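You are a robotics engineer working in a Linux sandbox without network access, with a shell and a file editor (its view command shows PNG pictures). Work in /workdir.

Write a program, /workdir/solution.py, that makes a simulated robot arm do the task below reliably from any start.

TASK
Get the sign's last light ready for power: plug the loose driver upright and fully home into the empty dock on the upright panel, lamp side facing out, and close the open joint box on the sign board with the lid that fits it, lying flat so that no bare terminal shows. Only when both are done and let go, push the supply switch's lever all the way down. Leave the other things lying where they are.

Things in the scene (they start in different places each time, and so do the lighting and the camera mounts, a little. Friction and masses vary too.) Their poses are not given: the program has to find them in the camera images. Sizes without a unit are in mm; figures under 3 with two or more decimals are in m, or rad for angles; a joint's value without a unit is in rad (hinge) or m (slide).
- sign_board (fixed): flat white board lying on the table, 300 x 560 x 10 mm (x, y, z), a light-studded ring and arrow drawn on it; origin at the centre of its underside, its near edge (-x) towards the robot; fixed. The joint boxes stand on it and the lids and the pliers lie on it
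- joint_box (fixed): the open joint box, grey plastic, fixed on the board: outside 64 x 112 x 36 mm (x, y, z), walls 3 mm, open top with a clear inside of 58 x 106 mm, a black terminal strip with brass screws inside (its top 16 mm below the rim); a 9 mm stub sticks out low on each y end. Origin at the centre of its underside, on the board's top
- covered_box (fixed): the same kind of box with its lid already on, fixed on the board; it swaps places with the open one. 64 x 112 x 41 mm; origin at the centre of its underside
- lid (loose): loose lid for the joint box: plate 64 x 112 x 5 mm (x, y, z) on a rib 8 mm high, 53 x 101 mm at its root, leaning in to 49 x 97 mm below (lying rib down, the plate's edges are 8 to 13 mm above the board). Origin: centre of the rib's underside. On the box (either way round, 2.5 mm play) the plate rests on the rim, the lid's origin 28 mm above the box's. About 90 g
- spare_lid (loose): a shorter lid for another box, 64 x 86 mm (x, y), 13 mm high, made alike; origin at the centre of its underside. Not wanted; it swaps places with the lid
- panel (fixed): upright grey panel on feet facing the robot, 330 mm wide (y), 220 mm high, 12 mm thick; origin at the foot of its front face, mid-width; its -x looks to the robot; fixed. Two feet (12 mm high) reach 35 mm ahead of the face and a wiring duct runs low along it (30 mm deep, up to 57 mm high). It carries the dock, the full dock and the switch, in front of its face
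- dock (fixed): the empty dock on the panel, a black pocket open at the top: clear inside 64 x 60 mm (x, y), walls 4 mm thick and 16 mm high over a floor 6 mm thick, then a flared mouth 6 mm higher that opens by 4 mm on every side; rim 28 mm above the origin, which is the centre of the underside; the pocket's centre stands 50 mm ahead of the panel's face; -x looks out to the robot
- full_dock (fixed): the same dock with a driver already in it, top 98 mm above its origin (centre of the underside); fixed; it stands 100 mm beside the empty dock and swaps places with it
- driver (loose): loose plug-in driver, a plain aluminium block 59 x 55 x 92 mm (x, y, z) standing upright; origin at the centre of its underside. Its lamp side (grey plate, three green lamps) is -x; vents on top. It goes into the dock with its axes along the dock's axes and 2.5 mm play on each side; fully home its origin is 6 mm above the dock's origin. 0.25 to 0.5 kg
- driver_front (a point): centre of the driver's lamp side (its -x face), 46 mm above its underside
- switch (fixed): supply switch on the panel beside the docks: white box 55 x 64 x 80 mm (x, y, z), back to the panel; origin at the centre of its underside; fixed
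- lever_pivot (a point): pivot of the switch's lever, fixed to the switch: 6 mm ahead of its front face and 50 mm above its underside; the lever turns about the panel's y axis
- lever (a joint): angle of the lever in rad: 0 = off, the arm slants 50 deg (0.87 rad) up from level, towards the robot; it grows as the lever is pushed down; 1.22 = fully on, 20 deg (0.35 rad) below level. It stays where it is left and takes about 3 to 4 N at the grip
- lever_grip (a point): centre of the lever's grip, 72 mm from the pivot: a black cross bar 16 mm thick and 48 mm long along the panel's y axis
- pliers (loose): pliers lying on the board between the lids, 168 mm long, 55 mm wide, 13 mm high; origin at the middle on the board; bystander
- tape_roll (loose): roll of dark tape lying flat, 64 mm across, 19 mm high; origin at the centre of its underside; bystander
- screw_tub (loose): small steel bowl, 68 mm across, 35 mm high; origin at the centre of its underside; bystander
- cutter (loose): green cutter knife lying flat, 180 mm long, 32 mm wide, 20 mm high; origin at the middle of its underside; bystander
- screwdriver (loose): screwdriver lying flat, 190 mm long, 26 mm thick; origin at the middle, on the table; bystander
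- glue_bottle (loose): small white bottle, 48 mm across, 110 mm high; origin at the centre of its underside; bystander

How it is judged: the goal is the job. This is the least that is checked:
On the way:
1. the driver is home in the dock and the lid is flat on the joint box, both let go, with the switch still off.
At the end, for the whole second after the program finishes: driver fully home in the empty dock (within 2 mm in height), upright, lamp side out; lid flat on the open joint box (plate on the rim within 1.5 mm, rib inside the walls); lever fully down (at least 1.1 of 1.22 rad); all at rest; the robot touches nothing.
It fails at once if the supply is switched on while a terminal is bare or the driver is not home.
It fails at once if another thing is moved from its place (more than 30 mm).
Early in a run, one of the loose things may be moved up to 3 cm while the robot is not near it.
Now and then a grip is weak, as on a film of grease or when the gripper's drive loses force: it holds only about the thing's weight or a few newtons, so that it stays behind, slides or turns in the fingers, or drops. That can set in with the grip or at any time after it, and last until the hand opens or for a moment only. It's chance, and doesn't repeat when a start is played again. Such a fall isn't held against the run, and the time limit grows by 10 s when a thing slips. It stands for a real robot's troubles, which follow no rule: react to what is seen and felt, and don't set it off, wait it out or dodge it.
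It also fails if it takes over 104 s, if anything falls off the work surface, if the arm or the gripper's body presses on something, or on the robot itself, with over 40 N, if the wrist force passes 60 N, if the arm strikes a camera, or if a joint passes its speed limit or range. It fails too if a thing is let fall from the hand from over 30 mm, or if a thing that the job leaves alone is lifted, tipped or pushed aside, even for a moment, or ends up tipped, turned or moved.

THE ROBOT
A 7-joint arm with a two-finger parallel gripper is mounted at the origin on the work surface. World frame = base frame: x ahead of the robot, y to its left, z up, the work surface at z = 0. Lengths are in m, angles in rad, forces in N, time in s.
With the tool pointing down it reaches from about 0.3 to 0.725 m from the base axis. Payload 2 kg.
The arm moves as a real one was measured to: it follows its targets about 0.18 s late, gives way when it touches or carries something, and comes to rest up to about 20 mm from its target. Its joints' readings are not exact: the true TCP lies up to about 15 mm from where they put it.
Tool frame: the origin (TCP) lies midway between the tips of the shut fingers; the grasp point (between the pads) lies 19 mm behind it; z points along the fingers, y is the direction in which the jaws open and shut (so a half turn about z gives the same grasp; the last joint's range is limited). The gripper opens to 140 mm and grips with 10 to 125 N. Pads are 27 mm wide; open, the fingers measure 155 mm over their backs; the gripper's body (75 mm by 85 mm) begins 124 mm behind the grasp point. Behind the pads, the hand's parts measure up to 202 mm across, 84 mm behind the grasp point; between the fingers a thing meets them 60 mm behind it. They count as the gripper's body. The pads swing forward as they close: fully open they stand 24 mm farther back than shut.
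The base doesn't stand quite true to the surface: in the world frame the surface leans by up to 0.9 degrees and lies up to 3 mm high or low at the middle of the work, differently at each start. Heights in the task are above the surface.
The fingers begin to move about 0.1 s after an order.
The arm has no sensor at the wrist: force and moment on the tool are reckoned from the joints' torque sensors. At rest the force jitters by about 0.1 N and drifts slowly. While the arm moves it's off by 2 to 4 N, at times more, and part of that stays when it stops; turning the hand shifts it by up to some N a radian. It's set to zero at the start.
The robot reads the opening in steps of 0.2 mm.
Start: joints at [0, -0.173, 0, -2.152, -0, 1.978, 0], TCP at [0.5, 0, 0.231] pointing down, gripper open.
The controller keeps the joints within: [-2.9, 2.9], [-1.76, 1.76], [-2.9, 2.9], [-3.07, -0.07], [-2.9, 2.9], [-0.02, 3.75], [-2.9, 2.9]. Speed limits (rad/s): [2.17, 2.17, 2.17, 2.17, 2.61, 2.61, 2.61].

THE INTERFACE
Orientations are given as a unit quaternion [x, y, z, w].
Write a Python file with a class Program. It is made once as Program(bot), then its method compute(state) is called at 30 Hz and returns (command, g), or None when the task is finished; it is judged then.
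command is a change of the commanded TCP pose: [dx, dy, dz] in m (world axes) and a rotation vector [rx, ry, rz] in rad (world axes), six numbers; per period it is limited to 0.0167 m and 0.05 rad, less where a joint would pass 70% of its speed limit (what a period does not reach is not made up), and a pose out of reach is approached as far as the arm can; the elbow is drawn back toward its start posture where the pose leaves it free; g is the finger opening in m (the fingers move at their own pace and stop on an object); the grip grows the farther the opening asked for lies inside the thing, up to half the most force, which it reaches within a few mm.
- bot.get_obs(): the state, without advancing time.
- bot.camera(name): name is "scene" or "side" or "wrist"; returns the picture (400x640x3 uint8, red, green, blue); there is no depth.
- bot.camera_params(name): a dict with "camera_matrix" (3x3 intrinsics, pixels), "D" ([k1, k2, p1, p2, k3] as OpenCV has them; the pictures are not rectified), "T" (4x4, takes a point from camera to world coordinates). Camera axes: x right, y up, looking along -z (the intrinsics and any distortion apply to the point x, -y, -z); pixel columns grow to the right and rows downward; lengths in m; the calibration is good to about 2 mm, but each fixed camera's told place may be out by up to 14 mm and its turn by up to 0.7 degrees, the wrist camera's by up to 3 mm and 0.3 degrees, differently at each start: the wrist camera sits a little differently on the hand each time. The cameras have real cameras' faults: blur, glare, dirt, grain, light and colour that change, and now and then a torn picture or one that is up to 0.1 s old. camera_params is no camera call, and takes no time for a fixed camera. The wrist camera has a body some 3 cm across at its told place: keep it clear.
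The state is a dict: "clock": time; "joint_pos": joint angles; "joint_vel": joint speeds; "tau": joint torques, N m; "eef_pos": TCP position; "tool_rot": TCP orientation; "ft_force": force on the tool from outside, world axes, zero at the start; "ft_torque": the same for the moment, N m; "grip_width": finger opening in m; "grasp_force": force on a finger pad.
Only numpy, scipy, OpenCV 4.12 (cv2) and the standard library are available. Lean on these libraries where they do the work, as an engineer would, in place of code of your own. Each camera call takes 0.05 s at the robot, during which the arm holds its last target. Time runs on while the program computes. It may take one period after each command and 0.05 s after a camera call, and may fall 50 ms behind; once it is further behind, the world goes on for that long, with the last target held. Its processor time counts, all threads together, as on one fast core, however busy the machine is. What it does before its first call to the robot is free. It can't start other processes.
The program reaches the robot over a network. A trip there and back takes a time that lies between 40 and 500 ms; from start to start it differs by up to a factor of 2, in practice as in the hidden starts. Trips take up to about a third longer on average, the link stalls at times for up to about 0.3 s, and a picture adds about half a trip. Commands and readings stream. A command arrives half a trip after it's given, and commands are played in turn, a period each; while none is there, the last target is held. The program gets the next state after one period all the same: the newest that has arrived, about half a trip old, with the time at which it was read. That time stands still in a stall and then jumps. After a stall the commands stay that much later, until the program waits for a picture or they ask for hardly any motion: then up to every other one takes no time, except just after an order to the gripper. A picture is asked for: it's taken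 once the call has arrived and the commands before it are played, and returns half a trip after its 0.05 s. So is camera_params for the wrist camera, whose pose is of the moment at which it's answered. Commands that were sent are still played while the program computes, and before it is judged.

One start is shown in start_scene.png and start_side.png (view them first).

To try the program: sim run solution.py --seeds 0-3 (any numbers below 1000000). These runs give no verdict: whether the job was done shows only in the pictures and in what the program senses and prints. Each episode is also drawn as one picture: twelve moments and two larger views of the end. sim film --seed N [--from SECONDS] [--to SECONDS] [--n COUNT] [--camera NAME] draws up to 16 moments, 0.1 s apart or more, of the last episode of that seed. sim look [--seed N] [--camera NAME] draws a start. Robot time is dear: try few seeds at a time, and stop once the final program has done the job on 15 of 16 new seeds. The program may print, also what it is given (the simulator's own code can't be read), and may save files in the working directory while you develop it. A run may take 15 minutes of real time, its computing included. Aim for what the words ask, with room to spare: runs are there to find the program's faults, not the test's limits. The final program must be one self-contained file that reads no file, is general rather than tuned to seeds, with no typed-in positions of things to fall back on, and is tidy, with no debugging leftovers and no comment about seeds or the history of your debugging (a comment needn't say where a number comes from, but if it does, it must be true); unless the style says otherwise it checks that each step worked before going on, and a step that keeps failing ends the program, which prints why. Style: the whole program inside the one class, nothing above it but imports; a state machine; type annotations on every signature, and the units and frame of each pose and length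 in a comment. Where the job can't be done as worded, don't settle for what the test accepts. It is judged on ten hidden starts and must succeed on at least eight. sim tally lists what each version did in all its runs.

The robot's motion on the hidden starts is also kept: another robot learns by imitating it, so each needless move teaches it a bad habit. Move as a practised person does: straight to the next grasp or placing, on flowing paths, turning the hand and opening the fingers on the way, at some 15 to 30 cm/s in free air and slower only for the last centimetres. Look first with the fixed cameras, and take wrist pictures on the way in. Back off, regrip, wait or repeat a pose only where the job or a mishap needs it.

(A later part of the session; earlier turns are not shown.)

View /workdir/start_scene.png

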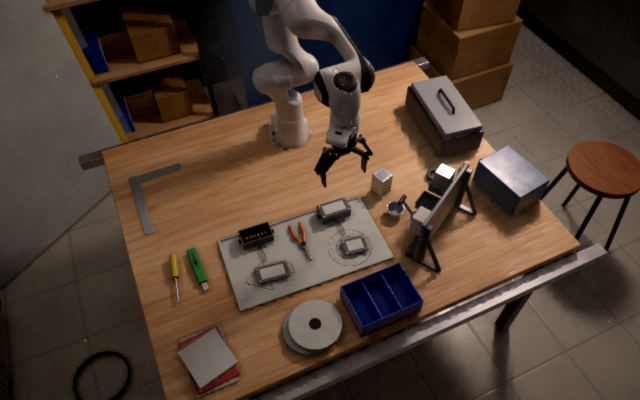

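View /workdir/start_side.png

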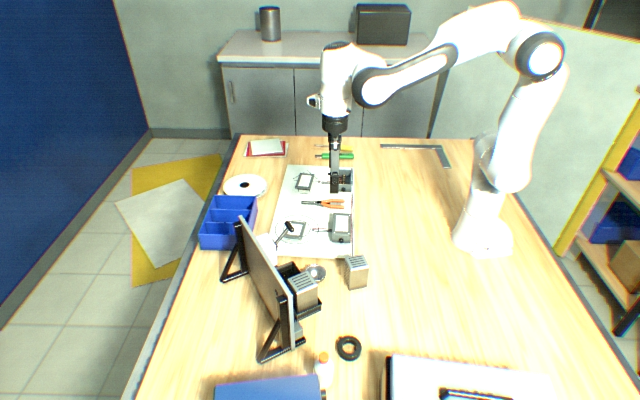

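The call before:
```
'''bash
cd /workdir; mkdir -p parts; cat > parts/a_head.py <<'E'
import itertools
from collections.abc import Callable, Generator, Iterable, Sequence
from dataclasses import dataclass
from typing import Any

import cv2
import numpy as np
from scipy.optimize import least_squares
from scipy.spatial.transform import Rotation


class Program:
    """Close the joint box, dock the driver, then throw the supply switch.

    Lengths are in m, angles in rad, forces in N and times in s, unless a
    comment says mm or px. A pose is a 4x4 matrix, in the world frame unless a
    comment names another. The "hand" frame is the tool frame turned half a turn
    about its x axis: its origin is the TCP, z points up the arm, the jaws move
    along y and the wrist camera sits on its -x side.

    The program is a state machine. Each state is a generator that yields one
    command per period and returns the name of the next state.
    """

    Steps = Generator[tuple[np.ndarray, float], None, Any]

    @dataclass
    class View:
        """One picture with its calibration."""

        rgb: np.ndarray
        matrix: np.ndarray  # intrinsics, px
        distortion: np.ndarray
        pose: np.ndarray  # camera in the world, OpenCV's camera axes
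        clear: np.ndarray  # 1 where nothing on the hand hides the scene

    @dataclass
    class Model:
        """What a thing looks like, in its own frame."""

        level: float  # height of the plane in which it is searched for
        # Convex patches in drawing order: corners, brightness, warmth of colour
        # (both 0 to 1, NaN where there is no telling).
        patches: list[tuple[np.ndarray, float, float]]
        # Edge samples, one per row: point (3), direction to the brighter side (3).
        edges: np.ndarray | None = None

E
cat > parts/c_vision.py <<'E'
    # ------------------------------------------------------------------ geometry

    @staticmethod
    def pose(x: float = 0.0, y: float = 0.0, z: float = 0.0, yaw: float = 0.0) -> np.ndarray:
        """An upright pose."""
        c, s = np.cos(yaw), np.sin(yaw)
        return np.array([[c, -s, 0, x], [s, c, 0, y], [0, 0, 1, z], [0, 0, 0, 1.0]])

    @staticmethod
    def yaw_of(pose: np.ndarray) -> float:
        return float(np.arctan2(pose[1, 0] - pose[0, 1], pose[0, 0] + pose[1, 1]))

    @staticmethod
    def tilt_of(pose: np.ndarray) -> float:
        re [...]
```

View /workdir/m.png

```text
100  [0.64 -0.02: 0.61 0.48 0.77] [0.49 0.50: 0.47 0.41 0.50] [0.62 -0.34: 0.44 0.65 0.46] [0.40 -0.15: 0.39 0.37 0.18]
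   box (0.4860 -0.0230 0.0100  -4.0 t0.0)0.77 (0.7660 0.1910 0.0100  23.0 t0.0)0.57
   drv [0.412 0.290 15 0.90 | 0.436 0.290 15 0.85] [0.735 -0.437 5 0.67 | 0.720 -0.434 -5 0.63]
   pan (0.6800 0.3110 0.0000  28.9 t0.0)0.32 (0.6800 0.3110 0.0000  28.9 t0.0)0.25 (0.6960 0.3070 0.0000  25.9 t0.0)0.39 (0.7000 0.3030 0.0000  28.9 t0.0)0.39
[0.2047 1.3905 0.2764 0.9765 3.1295 1.6579]
100  [0.64 -0.02: 0.61 0.48 0.77] [0.49 0.50: 0.47 0.41 0.50] [0.62 -0.34: 0.44 0.65 0.46] [0.40 -0.15: 0.39 0.37 0.18]
101  [0.62 -0.32: 0.74 0.55 0.68] [0.62 -0.01: 0.46 0.69 0.53] [0.68 -0.44: 0.36 0.33 0.38] [0.64 0.48: 0.36 0.36 0.18]
102  [0.61 -0.02: 0.72 0.54 0.73] [0.61 -0.32: 0.49 0.80 0.41] [0.66 -0.43: 0.35 0.31 0.35] [0.74 -0.34: 0.40 0.39 0.28]
103  [0.59 -0.02: 0.69 0.51 0.68] [0.63 -0.35: 0.51 0.72 0.43] [0.33 -0.18: 0.36 0.32 0.34] [0.44 -0.34: 0.39 0.33 0.76]
104  [0.62 -0.35: 0.72 0.54 0.67] [0.63 -0.01: 0.48 0.70 0.53] [0.67 -0.43: 0.37 0.31 0.37] [0.64 0.47: 0.35 0.36 0.22]
105  [0.62 -0.02: 0.62 0.44 0.76] [0.62 -0.34: 0.48 0.72 0.40] [0.69 -0.40: 0.42 0.41 0.35] [0.46 -0.32: 0.35 0.36 0.37]
106  [0.62 -0.04: 0.80 0.62 0.60] [0.54 0.36: 0.44 0.39 0.44] [0.62 -0.35: 0.47 0.77 0.39] [0.60 0.48: 0.41 0.48 0.31]
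107  [0.62 -0.32: 0.58 0.41 0.71] [0.76 -0.37: 0.39 0.40 0.31] [0.62 -0.04: 0.39 0.57 0.52] [0.39 -0.17: 0.40 0.42 0.36]
108  [0.61 -0.31: 0.74 0.55 0.65] [0.62 -0.01: 0.53 0.73 0.48] [0.64 0.48: 0.38 0.38 0.30] [0.68 -0.43: 0.36 0.32 0.40]
109  [0.61 -0.32: 0.75 0.55 0.69] [0.61 -0.02: 0.55 0.74 0.38] [0.62 0.47: 0.40 0.42 0.38] [0.44 -0.31: 0.37 0.34 0.74]
110  [0.63 -0.02: 0.66 0.50 0.74] [0.63 -0.35: 0.48 0.72 0.41] [0.68 -0.44: 0.34 0.31 0.38] [0.46 -0.02: 0.33 0.33 0.36]
111  [0.61 -0.35: 0.73 0.57 0.65] [0.61 -0.02: 0.48 0.71 0.52] [0.67 -0.44: 0.34 0.31 0.35] [0.53 -0.32: 0.28 0.24 0.22]
112  [0.61 -0.30: 0.65 0.47 0.71] [0.65 -0.43: 0.36 0.34 0.40] [0.38 -0.17: 0.40 0.38 0.34] [0.63 -0.00: 0.40 0.58 0.50]
113  [0.62 -0.04: 0.72 0.53 0.73] [0.60 -0.36: 0.50 0.70 0.42] [0.55 0.35: 0.46 0.39 0.38] [0.63 0.47: 0.33 0.34 0.17]
114  [0.62 -0.35: 0.70 0.55 0.65] [0.64 0.48: 0.40 0.44 0.32] [0.61 -0.01: 0.45 0.60 0.50] [0.55 0.35: 0.45 0.38 0.41]
115  [0.62 -0.01: 0.76 0.60 0.71] [0.62 -0.33: 0.47 0.71 0.44] [0.64 0.47: 0.31 0.32 0.23] [0.76 -0.37: 0.37 0.37 0.34]
116  [0.63 -0.34: 0.73 0.53 0.73] [0.60 0.00: 0.54 0.76 0.47] [0.54 0.35: 0.44 0.42 0.40] [0.68 -0.42: 0.42 0.34 0.43]
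117  [0.63 -0.32: 0.69 0.53 0.68] [0.62 -0.03: 0.45 0.65 0.56] [0.67 -0.45: 0.33 0.29 0.40] [0.64 0.47: 0.33 0.36 0.20]
118  [0.62 -0.33: 0.68 0.53 0.67] [0.63 0.00: 0.49 0.72 0.49] [0.69 -0.41: 0.40 0.39 0.38] [0.64 0.47: 0.32 0.37 0.18]
119  [0.62 -0.04: 0.57 0.39 0.74] [0.62 -0.32: 0.39 0.63 0.50] [0.78 -0.50: 0.36 0.42 0.37] [0.64 0.46: 0.40 0.40 0.31]
120  [0.62 -0.34: 0.64 0.51 0.67] [0.62 -0.05: 0.50 0.63 0.53] [0.64 0.47: 0.45 0.45 0.32] [0.76 -0.37: 0.39 0.38 0.29]
121  [0.62 -0.32: 0.76 0.57 0.70] [0.62 -0.04: 0.48 0.64 0.52] [0.67 -0.44: 0.37 0.37 0.38] [0.75 -0.35: 0.37 0.35 0.24]
122  [0.63 -0.06: 0.70 0.52 0.72] [0.61 -0.32: 0.46 0.73 0.44] [0.40 -0.16: 0.41 0.41 0.23] [0.45 -0.33: 0.42 0.27 0.79]
123  [0.61 -0.34: 0.74 0.55 0.68] [0.62 -0.02: 0.54 0.69 0.47] [0.55 0.35: 0.39 0.36 0.42] [0.44 -0.02: 0.38 0.27 0.70]
124  [0.63 -0.04: 0.70 0.54 0.73] [0.62 -0.31: 0.48 0.63 0.48] [0.68 -0.43: 0.37 0.33 0.41] [0.47 0.46: 0.40 0.34 0.41]
125  [0.62 -0.02: 0.75 0.55 0.67] [0.62 0.48: 0.46 0.45 0.36] [0.63 -0.34: 0.47 0.72 0.44] [0.67 -0.44: 0.34 0.30 0.37]
126  [0.62 -0.34: 0.58 0.39 0.75] [0.67 -0.03: 0.35 0.28 0.31] [0.61 -0.01: 0.41 0.56 0.53] [0.49 0.22: 0.39 0.41 0.36]
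127  [0.60 -0.04: 0.75 0.53 0.68] [0.61 -0.32: 0.49 0.72 0.40] [0.55 0.37: 0.42 0.42 0.34] [0.43 -0.35: 0.36 0.27 0.64]
128  [0.61 -0.04: 0.65 0.46 0.73] [0.63 -0.37: 0.42 0.68 0.45] [0.69 -0.42: 0.35 0.34 0.35] [0.75 -0.38: 0.36 0.37 0.21]
129  [0.60 -0.04: 0.66 0.48 0.76] [0.62 -0.33: 0.46 0.69 0.48] [0.68 -0.44: 0.38 0.35 0.42] [0.75 -0.35: 0.34 0.33 0.27]
130  [0.61 -0.32: 0.71 0.54 0.63] [0.66 -0.45: 0.39 0.35 0.40] [0.75 -0.35: 0.44 0.41 0.33] [0.53 0.37: 0.39 0.41 0.44]
131  [0.62 -0.03: 0.63 0.51 0.64] [0.62 0.48: 0.43 0.48 0.33] [0.60 -0.34: 0.47 0.67 0.44] [0.55 0.36: 0.43 0.40 0.44]
132  [0.63 -0.32: 0.78 0.59 0.69] [0.60 0.01: 0.51 0.77 0.50] [0.45 -0.32: 0.45 0.32 0.80] [0.69 -0.40: 0.38 0.31 0.44]
133  [0.62 -0.04: 0.66 0.50 0.73] [0.64 -0.36: 0.50 0.76 0.41] [0.70 -0.41: 0.40 0.39 0.37] [0.76 -0.37: 0.35 0.33 0.25]
134  [0.62 -0.04: 0.75 0.57 0.67] [0.64 0.48: 0.41 0.44 0.36] [0.62 -0.32: 0.49 0.72 0.41] [0.56 0.37: 0.42 0.39 0.40]
135  [0.62 -0.04: 0.61 0.54 0.57] [0.63 -0.34: 0.50 0.71 0.41] [0.64 0.49: 0.49 0.53 0.33] [0.56 0.37: 0.47 0.45 0.43]
136  [0.61 -0.04: 0.66 0.50 0.73] [0.61 -0.35: 0.49 0.73 0.43] [0.66 -0.45: 0.31 0.28 0.37] [0.53 0.30: 0.35 0.33 0.35]
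137  [0.62 -0.36: 0.77 0.58 0.68] [0.62 -0.02: 0.47 0.77 0.42] [0.68 -0.44: 0.36 0.31 0.36] [0.44 -0.34: 0.40 0.30 0.76]
138  [0.62 -0.32: 0.61 0.42 0.73] [0.62 -0.00: 0.43 0.57 0.54] [0.76 -0.37: 0.40 0.39 0.36] [0.64 -0.50: 0.40 0.41 0.34]
139  [0.62 -0.35: 0.73 0.56 0.67] [0.68 -0.42: 0.39 0.34 0.43] [0.68 -0.35: 0.32 0.27 0.40] [0.55 0.39: 0.37 0.35 0.38]
140  [0.61 -0.33: 0.77 0.58 0.66] [0.61 -0.03: 0.55 0.78 0.47] [0.47 0.46: 0.45 0.36 0.44] [0.62 0.47: 0.41 0.45 0.34]
141  [0.62 0.00: 0.55 0.41 0.71] [0.62 -0.31: 0.48 0.72 0.39] [0.66 -0.43: 0.38 0.33 0.41] [0.54 -0.29: 0.30 0.24 0.24]
142  [0.62 -0.33: 0.76 0.58 0.66] [0.63 0.48: 0.45 0.50 0.32] [0.59 -0.04: 0.49 0.75 0.40] [0.53 -0.32: 0.32 0.31 0.19]
143  [0.61 -0.02: 0.60 0.43 0.73] [0.62 -0.30: 0.38 0.68 0.45] [0.66 -0.50: 0.35 0.36 0.28] [0.75 -0.38: 0.33 0.33 0.30]
144  [0.62 -0.04: 0.75 0.57 0.69] [0.60 -0.33: 0.47 0.74 0.43] [0.66 -0.45: 0.37 0.33 0.40] [0.63 0.47: 0.39 0.44 0.32]
145  [0.62 -0.03: 0.70 0.56 0.67] [0.62 -0.36: 0.49 0.72 0.44] [0.64 0.48: 0.44 0.47 0.34] [0.57 0.36: 0.47 0.42 0.44]
146  [0.63 -0.04: 0.69 0.55 0.64] [0.62 0.46: 0.45 0.45 0.31] [0.62 -0.32: 0.46 0.68 0.36] [0.67 -0.44: 0.35 0.31 0.37]
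147  [0.62 -0.35: 0.75 0.56 0.62] [0.63 -0.03: 0.49 0.69 0.52] [0.68 -0.43: 0.39 0.31 0.40] [0.62 0.47: 0.40 0.44 0.28]
   box (0.4860 -0.0230 0.0100  -4.0 t0.0)0.77 (0.7660 0.1910 0.0100  23.0 t0.0)0.57
   box (0.4780 -0.3350 0.0100   0.0 t0.0)0.82 (0.4600 0.1710 0.0100  15.0 t0.0)0.68
   box (0.4580 -0.3290 0.0100   0.0 t0.0)0.85 (0.4360 0.1630 0.0100   8.0 t0.0)0.67
   box (0.4560 -0.0430 0.0100   0.0 t0.0)0.84 (0.8080 0.0350 0.0100   0.0 t0.0)0.62
   box (0.4720 -0.0170 0.0100   0.0 t0.0)0.85 (0.4420 0.2490 0.0100  11.0 t0.0)0.65
   box (0.4660 -0.3210 0.0100   0.0 t0.0)0.83 (0.4540 0.2450 0.0100  15.0 t0.0)0.69
   box (0.4740 -0.0470 0.0100   0.0 t0.0)0.83 (0.8060 0.0310 0.0100   0.0 t0.0)0.64
   box (0.4640 -0.3310 0.0100   0.0 t0.0)0.82 (0.4740 0.1870 0.0100  23.0 t0.0)0.68
   box (0.4640 -0.3230 0.0100   0.0 t0.0)0.86 (0.4260 0.2050 0.0100   0.0 t0.0)0.62
   box (0.4660 -0.0210 0.0100   0.0 t0.0)0.85 (0.4160 0.2150 0.0100  -8.0 t0.0)0.58
   box (0.4620 -0.0270 0.0100   0.0 t0.0)0.86 (0.4680 0.1710 0.0100  23.0 t0.0)0.72
   box (0.4560 -0.0410 0.0100   0.0 t0.0)0.85 (0.4560 0.2050 0.0100   7.0 t0.0)0.69
   box (0.4540 -0.0170 0.0100   0.0 t0.0)0.85 (0.8080 0.0330 0.0100   0.0 t0.0)0.66
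   box (0.4460 -0.3350 0.0100   0.0 t0.0)0.87 (0.4280 0.1530 0.0100  -4.0 t0.0)0.72
   box (0.4620 -0.0370 0.0100   0.0 t0.0)0.76 (0.6000 0.1510 0.0100   4.0 t0.0)0.54
   box (0.4660 -0.3290 0.0100   0.0 t0.0)0.87 (0.4400 0.1630 0.0100   0.0 t0.0)0.69
   box (0.4560 -0.3210 0.0100   4.0 t0.0)0.83 (0.8120 0.0330 0.0100   0.0 t0.0)0.58
   box (0.4600 -0.3370 0.0100   0.0 t0.0)0.84 (0.4340 0.2090 0.0100   0.0 t0.0)0.70
   box (0.4640 -0.3110 0.0100   0.0 t0.0)0.85 (0.8080 0.0330 0.0100   0.0 t0.0)0.65
   box (0.4800 -0.0250 0.0100   0.0 t0.0)0.81 (0.4540 0.1890 0.0100  23.0 t0.0)0.71
   box (0.4680 -0.0390 0.0100   0.0 t0.0)0.84 (0.4560 0.2070 0.0100   0.0 t0.0)0.68
   box (0.4600 -0.3410 0.0100   0.0 t0.0)0.85 (0.8080 0.0330 0.0100   0.0 t0.0)0.64
   box (0.4760 -0.0350 0.0100   0.0 t0.0)0.87 (0.4420 0.1570 0.0100   0.0 t0.0)0.65
   box (0.4640 -0.3350 0.0100   0.0 t0.0)0.84 (0.5480 0.1790 0.0100 -19.0 t0.0)0.53
   box (0.4660 -0.0190 0.0100   0.0 t0.0)0.84 (0.4500 0.1650 0.0100   0.0 t0.0)0.57
   box (0.4580 -0.3310 0.0100   0.0 t0.0)0.86 (0.4300 0.1870 0.0100  -8.0 t0.0)0.64
   box (0.4400 -0.0290 0.0100   4.0 t0.0)0.81 (0.4480 0.2110 0.0100  23.0 t0.0)0.70
   box (0.4380 -0.0430 0.0100   4.0 t0.0)0.80 (0.4020 0.2070 0.0100  15.0 t0.0)0.63
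   box (0.4600 -0.0310 0.0100   0.0 t0.0)0.80 (0.4880 0.1470 0.0100  23.0 t0.0)0.69
   box (0.4700 -0.3410 0.0100   4.0 t0.0)0.85 (0.4600 0.1830 0.0100  15.0 t0.0)0.65
   box (0.4660 -0.0390 0.0100   0.0 t0.0)0.86 (0.4420 0.1470 0.0100   4.0 t0.0)0.67
   box (0.4620 -0.0170 0.0100   0.0 t0.0)0.80 (0.4280 0.1690 0.0100 -15.0 t0.0)0.62
   box (0.4540 -0.0230 0.0100   0.0 t0.0)0.87 (0.4560 0.1870 0.0100   0.0 t0.0)0.64
   box (0.4740 -0.3290 0.0100   0.0 t0.0)0.84 (0.4460 0.1990 0.0100  15.0 t0.0)0.71
   box (0.4640 -0.0290 0.0100   0.0 t0.0)0.82 (0.4160 0.1930 0.0100 -15.0 t0.0)0.67
   box (0.4500 -0.0430 0.0100   0.0 t0.0)0.73 (0.7420 0.1830 0.0100  23.0 t0.0)0.60
   box (0.4480 -0.3350 0.0100   0.0 t0.0)0.82 (0.4540 0.2470 0.0100  15.0 t0.0)0.65
   box (0.4620 -0.0390 0.0100   0.0 t0.0)0.84 (0.8080 0.0310 0.0100   0.0 t0.0)0.60
   box (0.4660 -0.3250 0.0100   4.0 t0.0)0.83 (0.5040 -0.0650 0.0100 -11.0 t0.0)0.63
   box (0.4580 -0.3190 0.0100  -4.0 t0.0)0.85 (0.4520 0.1550 0.0100   8.0 t0.0)0.68
   box (0.4700 -0.0230 0.0100   0.0 t0.0)0.86 (0.8100 0.0330 0.0100   0.0 t0.0)0.58
   box (0.4620 -0.3110 0.0100   0.0 t0.0)0.85 (0.8060 0.0350 0.0100   0.0 t0.0)0.67
   box (0.4440 -0.0410 0.0100   0.0 t0.0)0.85 (0.4360 0.1450 0.0100 -19.0 t0.0)0.63
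   box (0.4600 -0.3250 0.0100   0.0 t0.0)0.84 (0.4400 0.1570 0.0100  23.0 t0.0)0.65
   box (0.4580 -0.3390 0.0100   0.0 t0.0)0.82 (0.8100 0.0330 0.0100   0.0 t0.0)0.60
   box (0.4540 -0.3270 0.0100   0.0 t0.0)0.83 (0.4220 0.1970 0.0100 -11.0 t0.0)0.63
   box (0.4580 -0.3330 0.0100   0.0 t0.0)0.85 (0.4360 0.1450 0.0100 -15.0 t0.0)0.65
   box (0.4700 -0.0270 0.0100   0.0 t0.0)0.81 (0.8080 0.0330 0.0100   0.0 t0.0)0.61
   drv [0.412 0.290 15 0.90 | 0.436 0.290 15 0.85] [0.735 -0.437 5 0.67 | 0.720 -0.434 -5 0.63]
   drv [0.425 0.223 5 0.83 | 0.431 0.220 5 0.90] [0.561 0.155 5 0.57 | 0.594 0.182 -45 0.84]
   drv [0.393 0.210 15 0.77 | 0.408 0.207 15 0.89] [0.732 -0.434 5 0.67 | 0.714 -0.431 5 0.65]
   drv [0.403 0.207 45 0.86 | 0.415 0.204 45 0.89] [0.585 0.295 15 0.77 | 0.612 0.304 25 0.70]
   drv [0.403 0.293 5 0.60 | 0.424 0.293 15 0.89] [0.813 0.153 -5 0.70 | 0.846 0.159 -45 0.54]
   drv [0.420 0.278 5 0.57 | 0.435 0.287 15 0.90] [0.550 0.153 5 0.50 | 0.589 0.171 -5 0.86]
   drv [0.430 0.200 5 0.84 | 0.439 0.203 5 0.88] [0.725 -0.445 15 0.65 | 0.734 -0.445 5 0.66]
   drv [0.415 0.243 15 0.82 | 0.421 0.246 15 0.94] [0.735 -0.432 5 0.68 | 0.732 -0.429 5 0.66]
   drv [0.405 0.250 25 0.85 | 0.408 0.253 25 0.89] [0.730 -0.437 5 0.68 | 0.727 -0.428 5 0.65]
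   drv [0.412 0.260 15 0.83 | 0.418 0.263 15 0.90] [0.729 -0.440 5 0.66 | 0.720 -0.425 5 0.65]
   drv [0.725 -0.447 5 0.66 | 0.731 -0.432 5 0.66] [0.427 0.208 25 0.70 | 0.448 0.208 45 0.78]
   drv [0.415 0.305 25 0.88 | 0.427 0.287 25 0.88] [0.615 0.163 5 0.58 | 0.597 0.163 -45 0.86]
   drv [0.460 0.313 5 0.85 | 0.454 0.301 15 0.89] [0.736 -0.442 5 0.63 | 0.703 -0.427 -5 0.65]
   drv [0.402 0.242 25 0.88 | 0.414 0.242 25 0.90] [0.735 -0.442 5 0.64 | 0.717 -0.436 5 0.65]
   drv [0.405 0.278 -5 0.80 | 0.408 0.266 5 0.84] [0.727 -0.442 5 0.66 | 0.733 -0.436 5 0.65]
   drv [0.400 0.225 15 0.87 | 0.415 0.228 15 0.88] [0.735 -0.442 5 0.69 | 0.735 -0.424 5 0.64]
   drv [0.405 0.237 35 0.84 | 0.417 0.243 35 0.88] [0.732 -0.437 5 0.66 | 0.729 -0.413 5 0.63]
   drv [0.402 0.292 25 0.88 | 0.411 0.283 35 0.88] [0.608 0.153 5 0.58 | 0.587 0.165 -45 0.86]
   drv [0.448 0.263 5 0.87 | 0.451 0.257 -5 0.75] [0.735 -0.437 5 0.66 | 0.723 -0.422 5 0.65]
   drv [0.398 0.223 5 0.84 | 0.413 0.226 5 0.94] [0.737 -0.450 5 0.67 | 0.725 -0.429 5 0.64]
   drv [0.415 0.257 35 0.86 | 0.445 0.257 35 0.89] [0.727 -0.447 5 0.66 | 0.733 -0.438 5 0.65]
   drv [0.433 0.313 5 0.88 | 0.445 0.304 5 0.89] [0.611 0.158 5 0.60 | 0.581 0.158 -45 0.84]
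   drv [0.408 0.225 5 0.87 | 0.420 0.216 5 0.85] [0.730 -0.447 5 0.65 | 0.724 -0.444 5 0.65]
   drv [0.410 0.275 5 0.80 | 0.416 0.275 15 0.69] [0.732 -0.442 5 0.66 | 0.723 -0.448 5 0.64]
   drv [0.435 0.219 5 0.72 | 0.447 0.210 15 0.84] [0.737 -0.439 5 0.67 | 0.737 -0.421 5 0.64]
   drv [0.400 0.233 5 0.86 | 0.415 0.239 5 0.88] [0.730 -0.442 5 0.68 | 0.721 -0.433 5 0.64]
   drv [0.395 0.242 35 0.78 | 0.413 0.245 35 0.90] [0.727 -0.440 5 0.69 | 0.724 -0.416 5 0.65]
   drv [0.412 0.210 15 0.86 | 0.433 0.210 15 0.80] [0.725 -0.442 5 0.66 | 0.728 -0.436 5 0.63]
   drv [0.442 0.183 25 0.76 | 0.457 0.189 35 0.71] [0.735 -0.440 5 0.70 | 0.726 -0.434 -5 0.64]
   drv [0.397 0.268 5 0.85 | 0.418 0.256 5 0.89] [0.613 0.156 5 0.56 | 0.598 0.159 -5 0.86]
   drv [0.403 0.233 5 0.84 | 0.412 0.224 5 0.77] [0.737 -0.442 5 0.65 | 0.719 -0.442 5 0.64]
   drv [0.415 0.211 5 0.84 | 0.433 0.253 15 0.86] [0.730 -0.432 5 0.65 | 0.718 -0.432 5 0.65]
   drv [0.430 0.224 45 0.82 | 0.445 0.227 45 0.87] [0.732 -0.437 5 0.67 | 0.726 -0.419 5 0.63]
   drv [0.423 0.236 45 0.85 | 0.414 0.263 45 0.91] [0.722 -0.414 5 0.63 | 0.734 -0.429 5 0.65]
   drv [0.395 0.275 5 0.85 | 0.413 0.272 5 0.86] [0.730 -0.447 5 0.65 | 0.739 -0.426 5 0.65]
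   drv [0.447 0.272 25 0.90 | 0.453 0.272 25 0.89] [0.562 0.145 5 0.54 | 0.592 0.172 5 0.84]
   drv [0.408 0.295 15 0.80 | 0.423 0.295 15 0.90] [0.733 -0.447 5 0.62 | 0.715 -0.441 5 0.64]
   drv [0.430 0.305 5 0.79 | 0.445 0.302 5 0.82] [0.724 -0.440 5 0.67 | 0.733 -0.437 5 0.64]
   drv [0.419 0.292 25 0.79 | 0.449 0.292 25 0.81] [0.730 -0.453 5 0.68 | 0.736 -0.420 5 0.65]
   drv [0.405 0.215 35 0.90 | 0.423 0.218 45 0.89] [0.732 -0.447 5 0.66 | 0.711 -0.432 5 0.61]
   drv [0.420 0.227 35 0.83 | 0.435 0.230 35 0.89] [0.732 -0.445 5 0.67 | 0.720 -0.430 5 0.65]
   drv [0.422 0.177 25 0.83 | 0.416 0.210 25 0.88] [0.730 -0.419 5 0.65 | 0.718 -0.422 5 0.63]
   drv [0.430 0.235 35 0.83 | 0.442 0.223 35 0.81] [0.732 -0.447 5 0.64 | 0.723 -0.435 5 0.64]
   drv [0.725 -0.448 5 0.70 | 0.725 -0.418 5 0.64] [0.807 0.143 -5 0.58 | 0.843 0.170 -25 0.59]
   drv [0.427 0.272 25 0.84 | 0.445 0.272 25 0.85] [0.725 -0.444 5 0.67 | 0.719 -0.444 -5 0.64]
   drv [0.400 0.242 45 0.84 | 0.418 0.245 45 0.90] [0.725 -0.447 5 0.67 | 0.719 -0.438 5 0.63]
   drv [0.407 0.235 25 0.88 | 0.428 0.229 25 0.75] [0.732 -0.454 5 0.64 | 0.723 -0.433 -5 0.65]
   drv [0.440 0.305 15 0.83 | 0.452 0.305 15 0.85] [0.724 -0.442 5 0.67 | 0.733 -0.424 5 0.65]
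   pan (0.6800 0.3110   28.9)0.32 (0.6800 0.3110   28.9)0.25 (0.6960 0.3070   25.9)0.39 (0.7000 0.3030   28.9)0.39
   pan (0.6840 0.3110   31.9)0.35 (0.6800 0.3070   31.9)0.27 (0.6920 0.3110   31.9)0.47 (0.6920 0.3110   31.9)0.41
   pan (0.6720 0.2950   28.9)0.23 (0.6720 0.2990   28.9)0.28 (0.6880 0.2950   28.9)0.48 (0.6840 0.2950   28.9)0.59
   pan (0.8240 0.0290   33.4)0.35 (0.8200 0.0290   33.4)0.32 (0.8280 0.0250   30.4)0.35 (0.8440 0.0290   36.4)0.31
   pan (0.7360 0.2310   47.9)0.18 (0.6720 0.2990   29.9)0.17 (0.6920 0.2950   29.9)0.50 (0.6880 0.2990   29.9)0.63
   pan (0.6440 0.2910   19.9)0.28 (0.6680 0.2990   28.9)0.15 (0.6760 0.3070   25.9)0.47 (0.6800 0.3070   28.9)0.42
   pan (0.6600 0.2950   29.9)0.36 (0.6600 0.2950   29.9)0.22 (0.6640 0.3070   29.9)0.59 (0.6680 0.3070   32.9)0.49
   pan (0.6880 0.3110   28.9)0.32 (0.6840 0.3070   25.9)0.24 (0.6920 0.3110   25.9)0.43 (0.6960 0.3070   25.9)0.37
   pan (0.6800 0.3030   28.9)0.37 (0.6800 0.2990   28.9)0.23 (0.6880 0.3070   28.9)0.51 (0.6880 0.3070   28.9)0.43
   pan (0.8240 0.0370   33.4)0.33 (0.8160 0.0370   30.4)0.34 (0.8360 0.0370   30.4)0.35 (0.8400 0.0410   33.4)0.25
   pan (0.6720 0.3030   31.9)0.36 (0.6720 0.2990   31.9)0.25 (0.6800 0.3070   28.9)0.41 (0.6840 0.3030   28.9)0.36
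   pan (0.6840 0.3110   25.9)0.27 (0.6800 0.3110   25.9)0.29 (0.6960 0.2990   25.9)0.46 (0.6960 0.2990   25.9)0.61
   pan (0.6720 0.3070   25.9)0.26 (0.6720 0.3070   25.9)0.33 (0.6800 0.2990   28.9)0.48 (0.6760 0.3030   28.9)0.63
   pan (0.6680 0.3070   28.9)0.40 (0.6680 0.3070   28.9)0.28 (0.6760 0.3070   25.9)0.45 (0.6800 0.3030   28.9)0.39
   pan (0.6440 0.3030   12.9)0.34 (0.6440 0.3030   12.9)0.19 (0.6800 0.3070   24.9)0.52 (0.6800 0.3070   24.9)0.45
   pan (0.6400 0.2950   15.9)0.32 (0.6400 0.2910   15.9)0.43 (0.6800 0.2950   24.9)0.54 (0.6800 0.2950   24.9)0.69
   pan (0.6400 0.2910   19.9)0.36 (0.6640 0.2950   28.9)0.20 (0.6720 0.3030   25.9)0.61 (0.6760 0.2990   28.9)0.53
   pan (0.6800 0.3030   25.9)0.27 (0.6760 0.3030   25.9)0.34 (0.6840 0.2950   25.9)0.47 (0.6840 0.2950   25.9)0.61
   pan (0.8240 0.0410   33.4)0.35 (0.8160 0.0370   30.4)0.37 (0.8360 0.0330   30.4)0.32 (0.8440 0.0330   33.4)0.34
   pan (0.6760 0.3150   35.9)0.32 (0.6760 0.3110   35.9)0.21 (0.6880 0.3070   29.9)0.41 (0.6920 0.3070   32.9)0.40
   pan (0.6640 0.3070   31.9)0.40 (0.6640 0.3070   31.9)0.26 (0.6880 0.3070   28.9)0.50 (0.6880 0.3070   28.9)0.46
   pan (0.8360 0.0410   36.4)0.33 (0.8200 0.0450   30.4)0.34 (0.8440 0.0290   27.4)0.31 (0.8480 0.0330   33.4)0.31
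   pan (0.7320 0.2390   51.9)0.28 (0.7360 0.2390   54.9)0.27 (0.7280 0.2590   39.9)0.26 (0.7240 0.3110   39.9)0.25
   pan (0.6640 0.2950   29.9)0.33 (0.6640 0.2950   29.9)0.19 (0.6760 0.2990   32.9)0.54 (0.6760 0.2990   32.9)0.48
   pan (0.6720 0.2950   28.9)0.26 (0.6720 0.2950   28.9)0.36 (0.6880 0.2950   28.9)0.49 (0.6840 0.2990   28.9)0.61
   pan (0.6600 0.3030   32.9)0.27 (0.6600 0.3070   32.9)0.35 (0.6720 0.3110   29.9)0.48 (0.6720 0.3110   29.9)0.61
   pan (0.6720 0.3030   31.9)0.35 (0.6720 0.3030   31.9)0.27 (0.6800 0.3030   28.9)0.42 (0.6880 0.2990   31.9)0.38
   pan (0.6680 0.3070   28.9)0.36 (0.6680 0.3030   28.9)0.20 (0.6840 0.3070   28.9)0.61 (0.6840 0.3070   28.9)0.49
   pan (0.6560 0.2990   22.9)0.35 (0.6720 0.2990   28.9)0.23 (0.6800 0.3070   25.9)0.33 (0.6880 0.2990   28.9)0.32
   pan (0.6760 0.3070   31.9)0.25 (0.6720 0.3110   28.9)0.30 (0.6880 0.2950   28.9)0.41 (0.6880 0.2950   28.9)0.55
   pan (0.6720 0.3030   28.9)0.40 (0.6720 0.2990   28.9)0.28 (0.6840 0.2950   28.9)0.53 (0.6840 0.2950   28.9)0.46
   pan (0.6640 0.2710   28.9)0.33 (0.6480 0.2670   37.9)0.16 (0.6800 0.3110   28.9)0.54 (0.6800 0.3110   28.9)0.46
   pan (0.6720 0.2990   25.9)0.37 (0.6720 0.2990   25.9)0.22 (0.6880 0.3030   25.9)0.52 (0.6880 0.3030   25.9)0.44
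   pan (0.8440 0.0370   39.4)0.25 (0.7760 0.0850   36.4)0.30 (0.8480 0.0370   27.4)0.31 (0.8480 0.0410   30.4)0.31
   pan (0.6680 0.3110   28.9)0.40 (0.6680 0.3110   28.9)0.24 (0.6840 0.3150   28.9)0.54 (0.6880 0.3110   28.9)0.46
   pan (0.6800 0.3070   25.9)0.33 (0.6800 0.3070   25.9)0.17 (0.6880 0.3110   25.9)0.57 (0.6880 0.3110   25.9)0.45
   pan (0.6720 0.3070   28.9)0.30 (0.6720 0.3030   28.9)0.19 (0.6840 0.3110   25.9)0.35 (0.6920 0.3030   28.9)0.33
   pan (0.6520 0.2670   57.9)0.25 (0.6600 0.2830   39.9)0.23 (0.6800 0.2750   39.9)0.37 (0.6800 0.2750   39.9)0.43
   pan (0.6800 0.3150   28.9)0.34 (0.6800 0.3150   28.9)0.25 (0.6960 0.3110   25.9)0.38 (0.6960 0.3070   25.9)0.36
   pan (0.6800 0.3110   32.9)0.38 (0.6800 0.3110   32.9)0.25 (0.6920 0.3110   32.9)0.44 (0.6960 0.3110   32.9)0.38
   pan (0.6480 0.2630   54.9)0.29 (0.6400 0.2430   57.9)0.26 (0.6880 0.3150   39.9)0.24 (0.6880 0.3150   39.9)0.34
   pan (0.6800 0.2630   25.9)0.20 (0.6760 0.2630   25.9)0.25 (0.6880 0.2950   25.9)0.45 (0.6840 0.2990   25.9)0.58
   pan (0.8280 0.0490   29.4)0.32 (0.8280 0.0530   29.4)0.30 (0.8360 0.0490   26.4)0.37 (0.8320 0.0490   26.4)0.32
   pan (0.6760 0.3110   31.9)0.21 (0.6520 0.3070   22.9)0.26 (0.6880 0.3110   28.9)0.37 (0.6840 0.3150   28.9)0.44
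   pan (0.6680 0.2990   29.9)0.21 (0.6680 0.2990   29.9)0.35 (0.6880 0.3030   29.9)0.55 (0.6880 0.3030   29.9)0.67
   pan (0.6760 0.3070   28.9)0.36 (0.6760 0.3030   28.9)0.21 (0.6920 0.3110   25.9)0.53 (0.6920 0.3110   28.9)0.46
   pan (0.6680 0.3030   32.9)0.36 (0.6680 0.3030   32.9)0.22 (0.6800 0.2990   29.9)0.40 (0.6800 0.2990   29.9)0.32
   pan (0.6680 0.2990   29.9)0.23 (0.6680 0.2990   29.9)0.36 (0.6800 0.3030   29.9)0.54 (0.6800 0.3030   29.9)0.66
```

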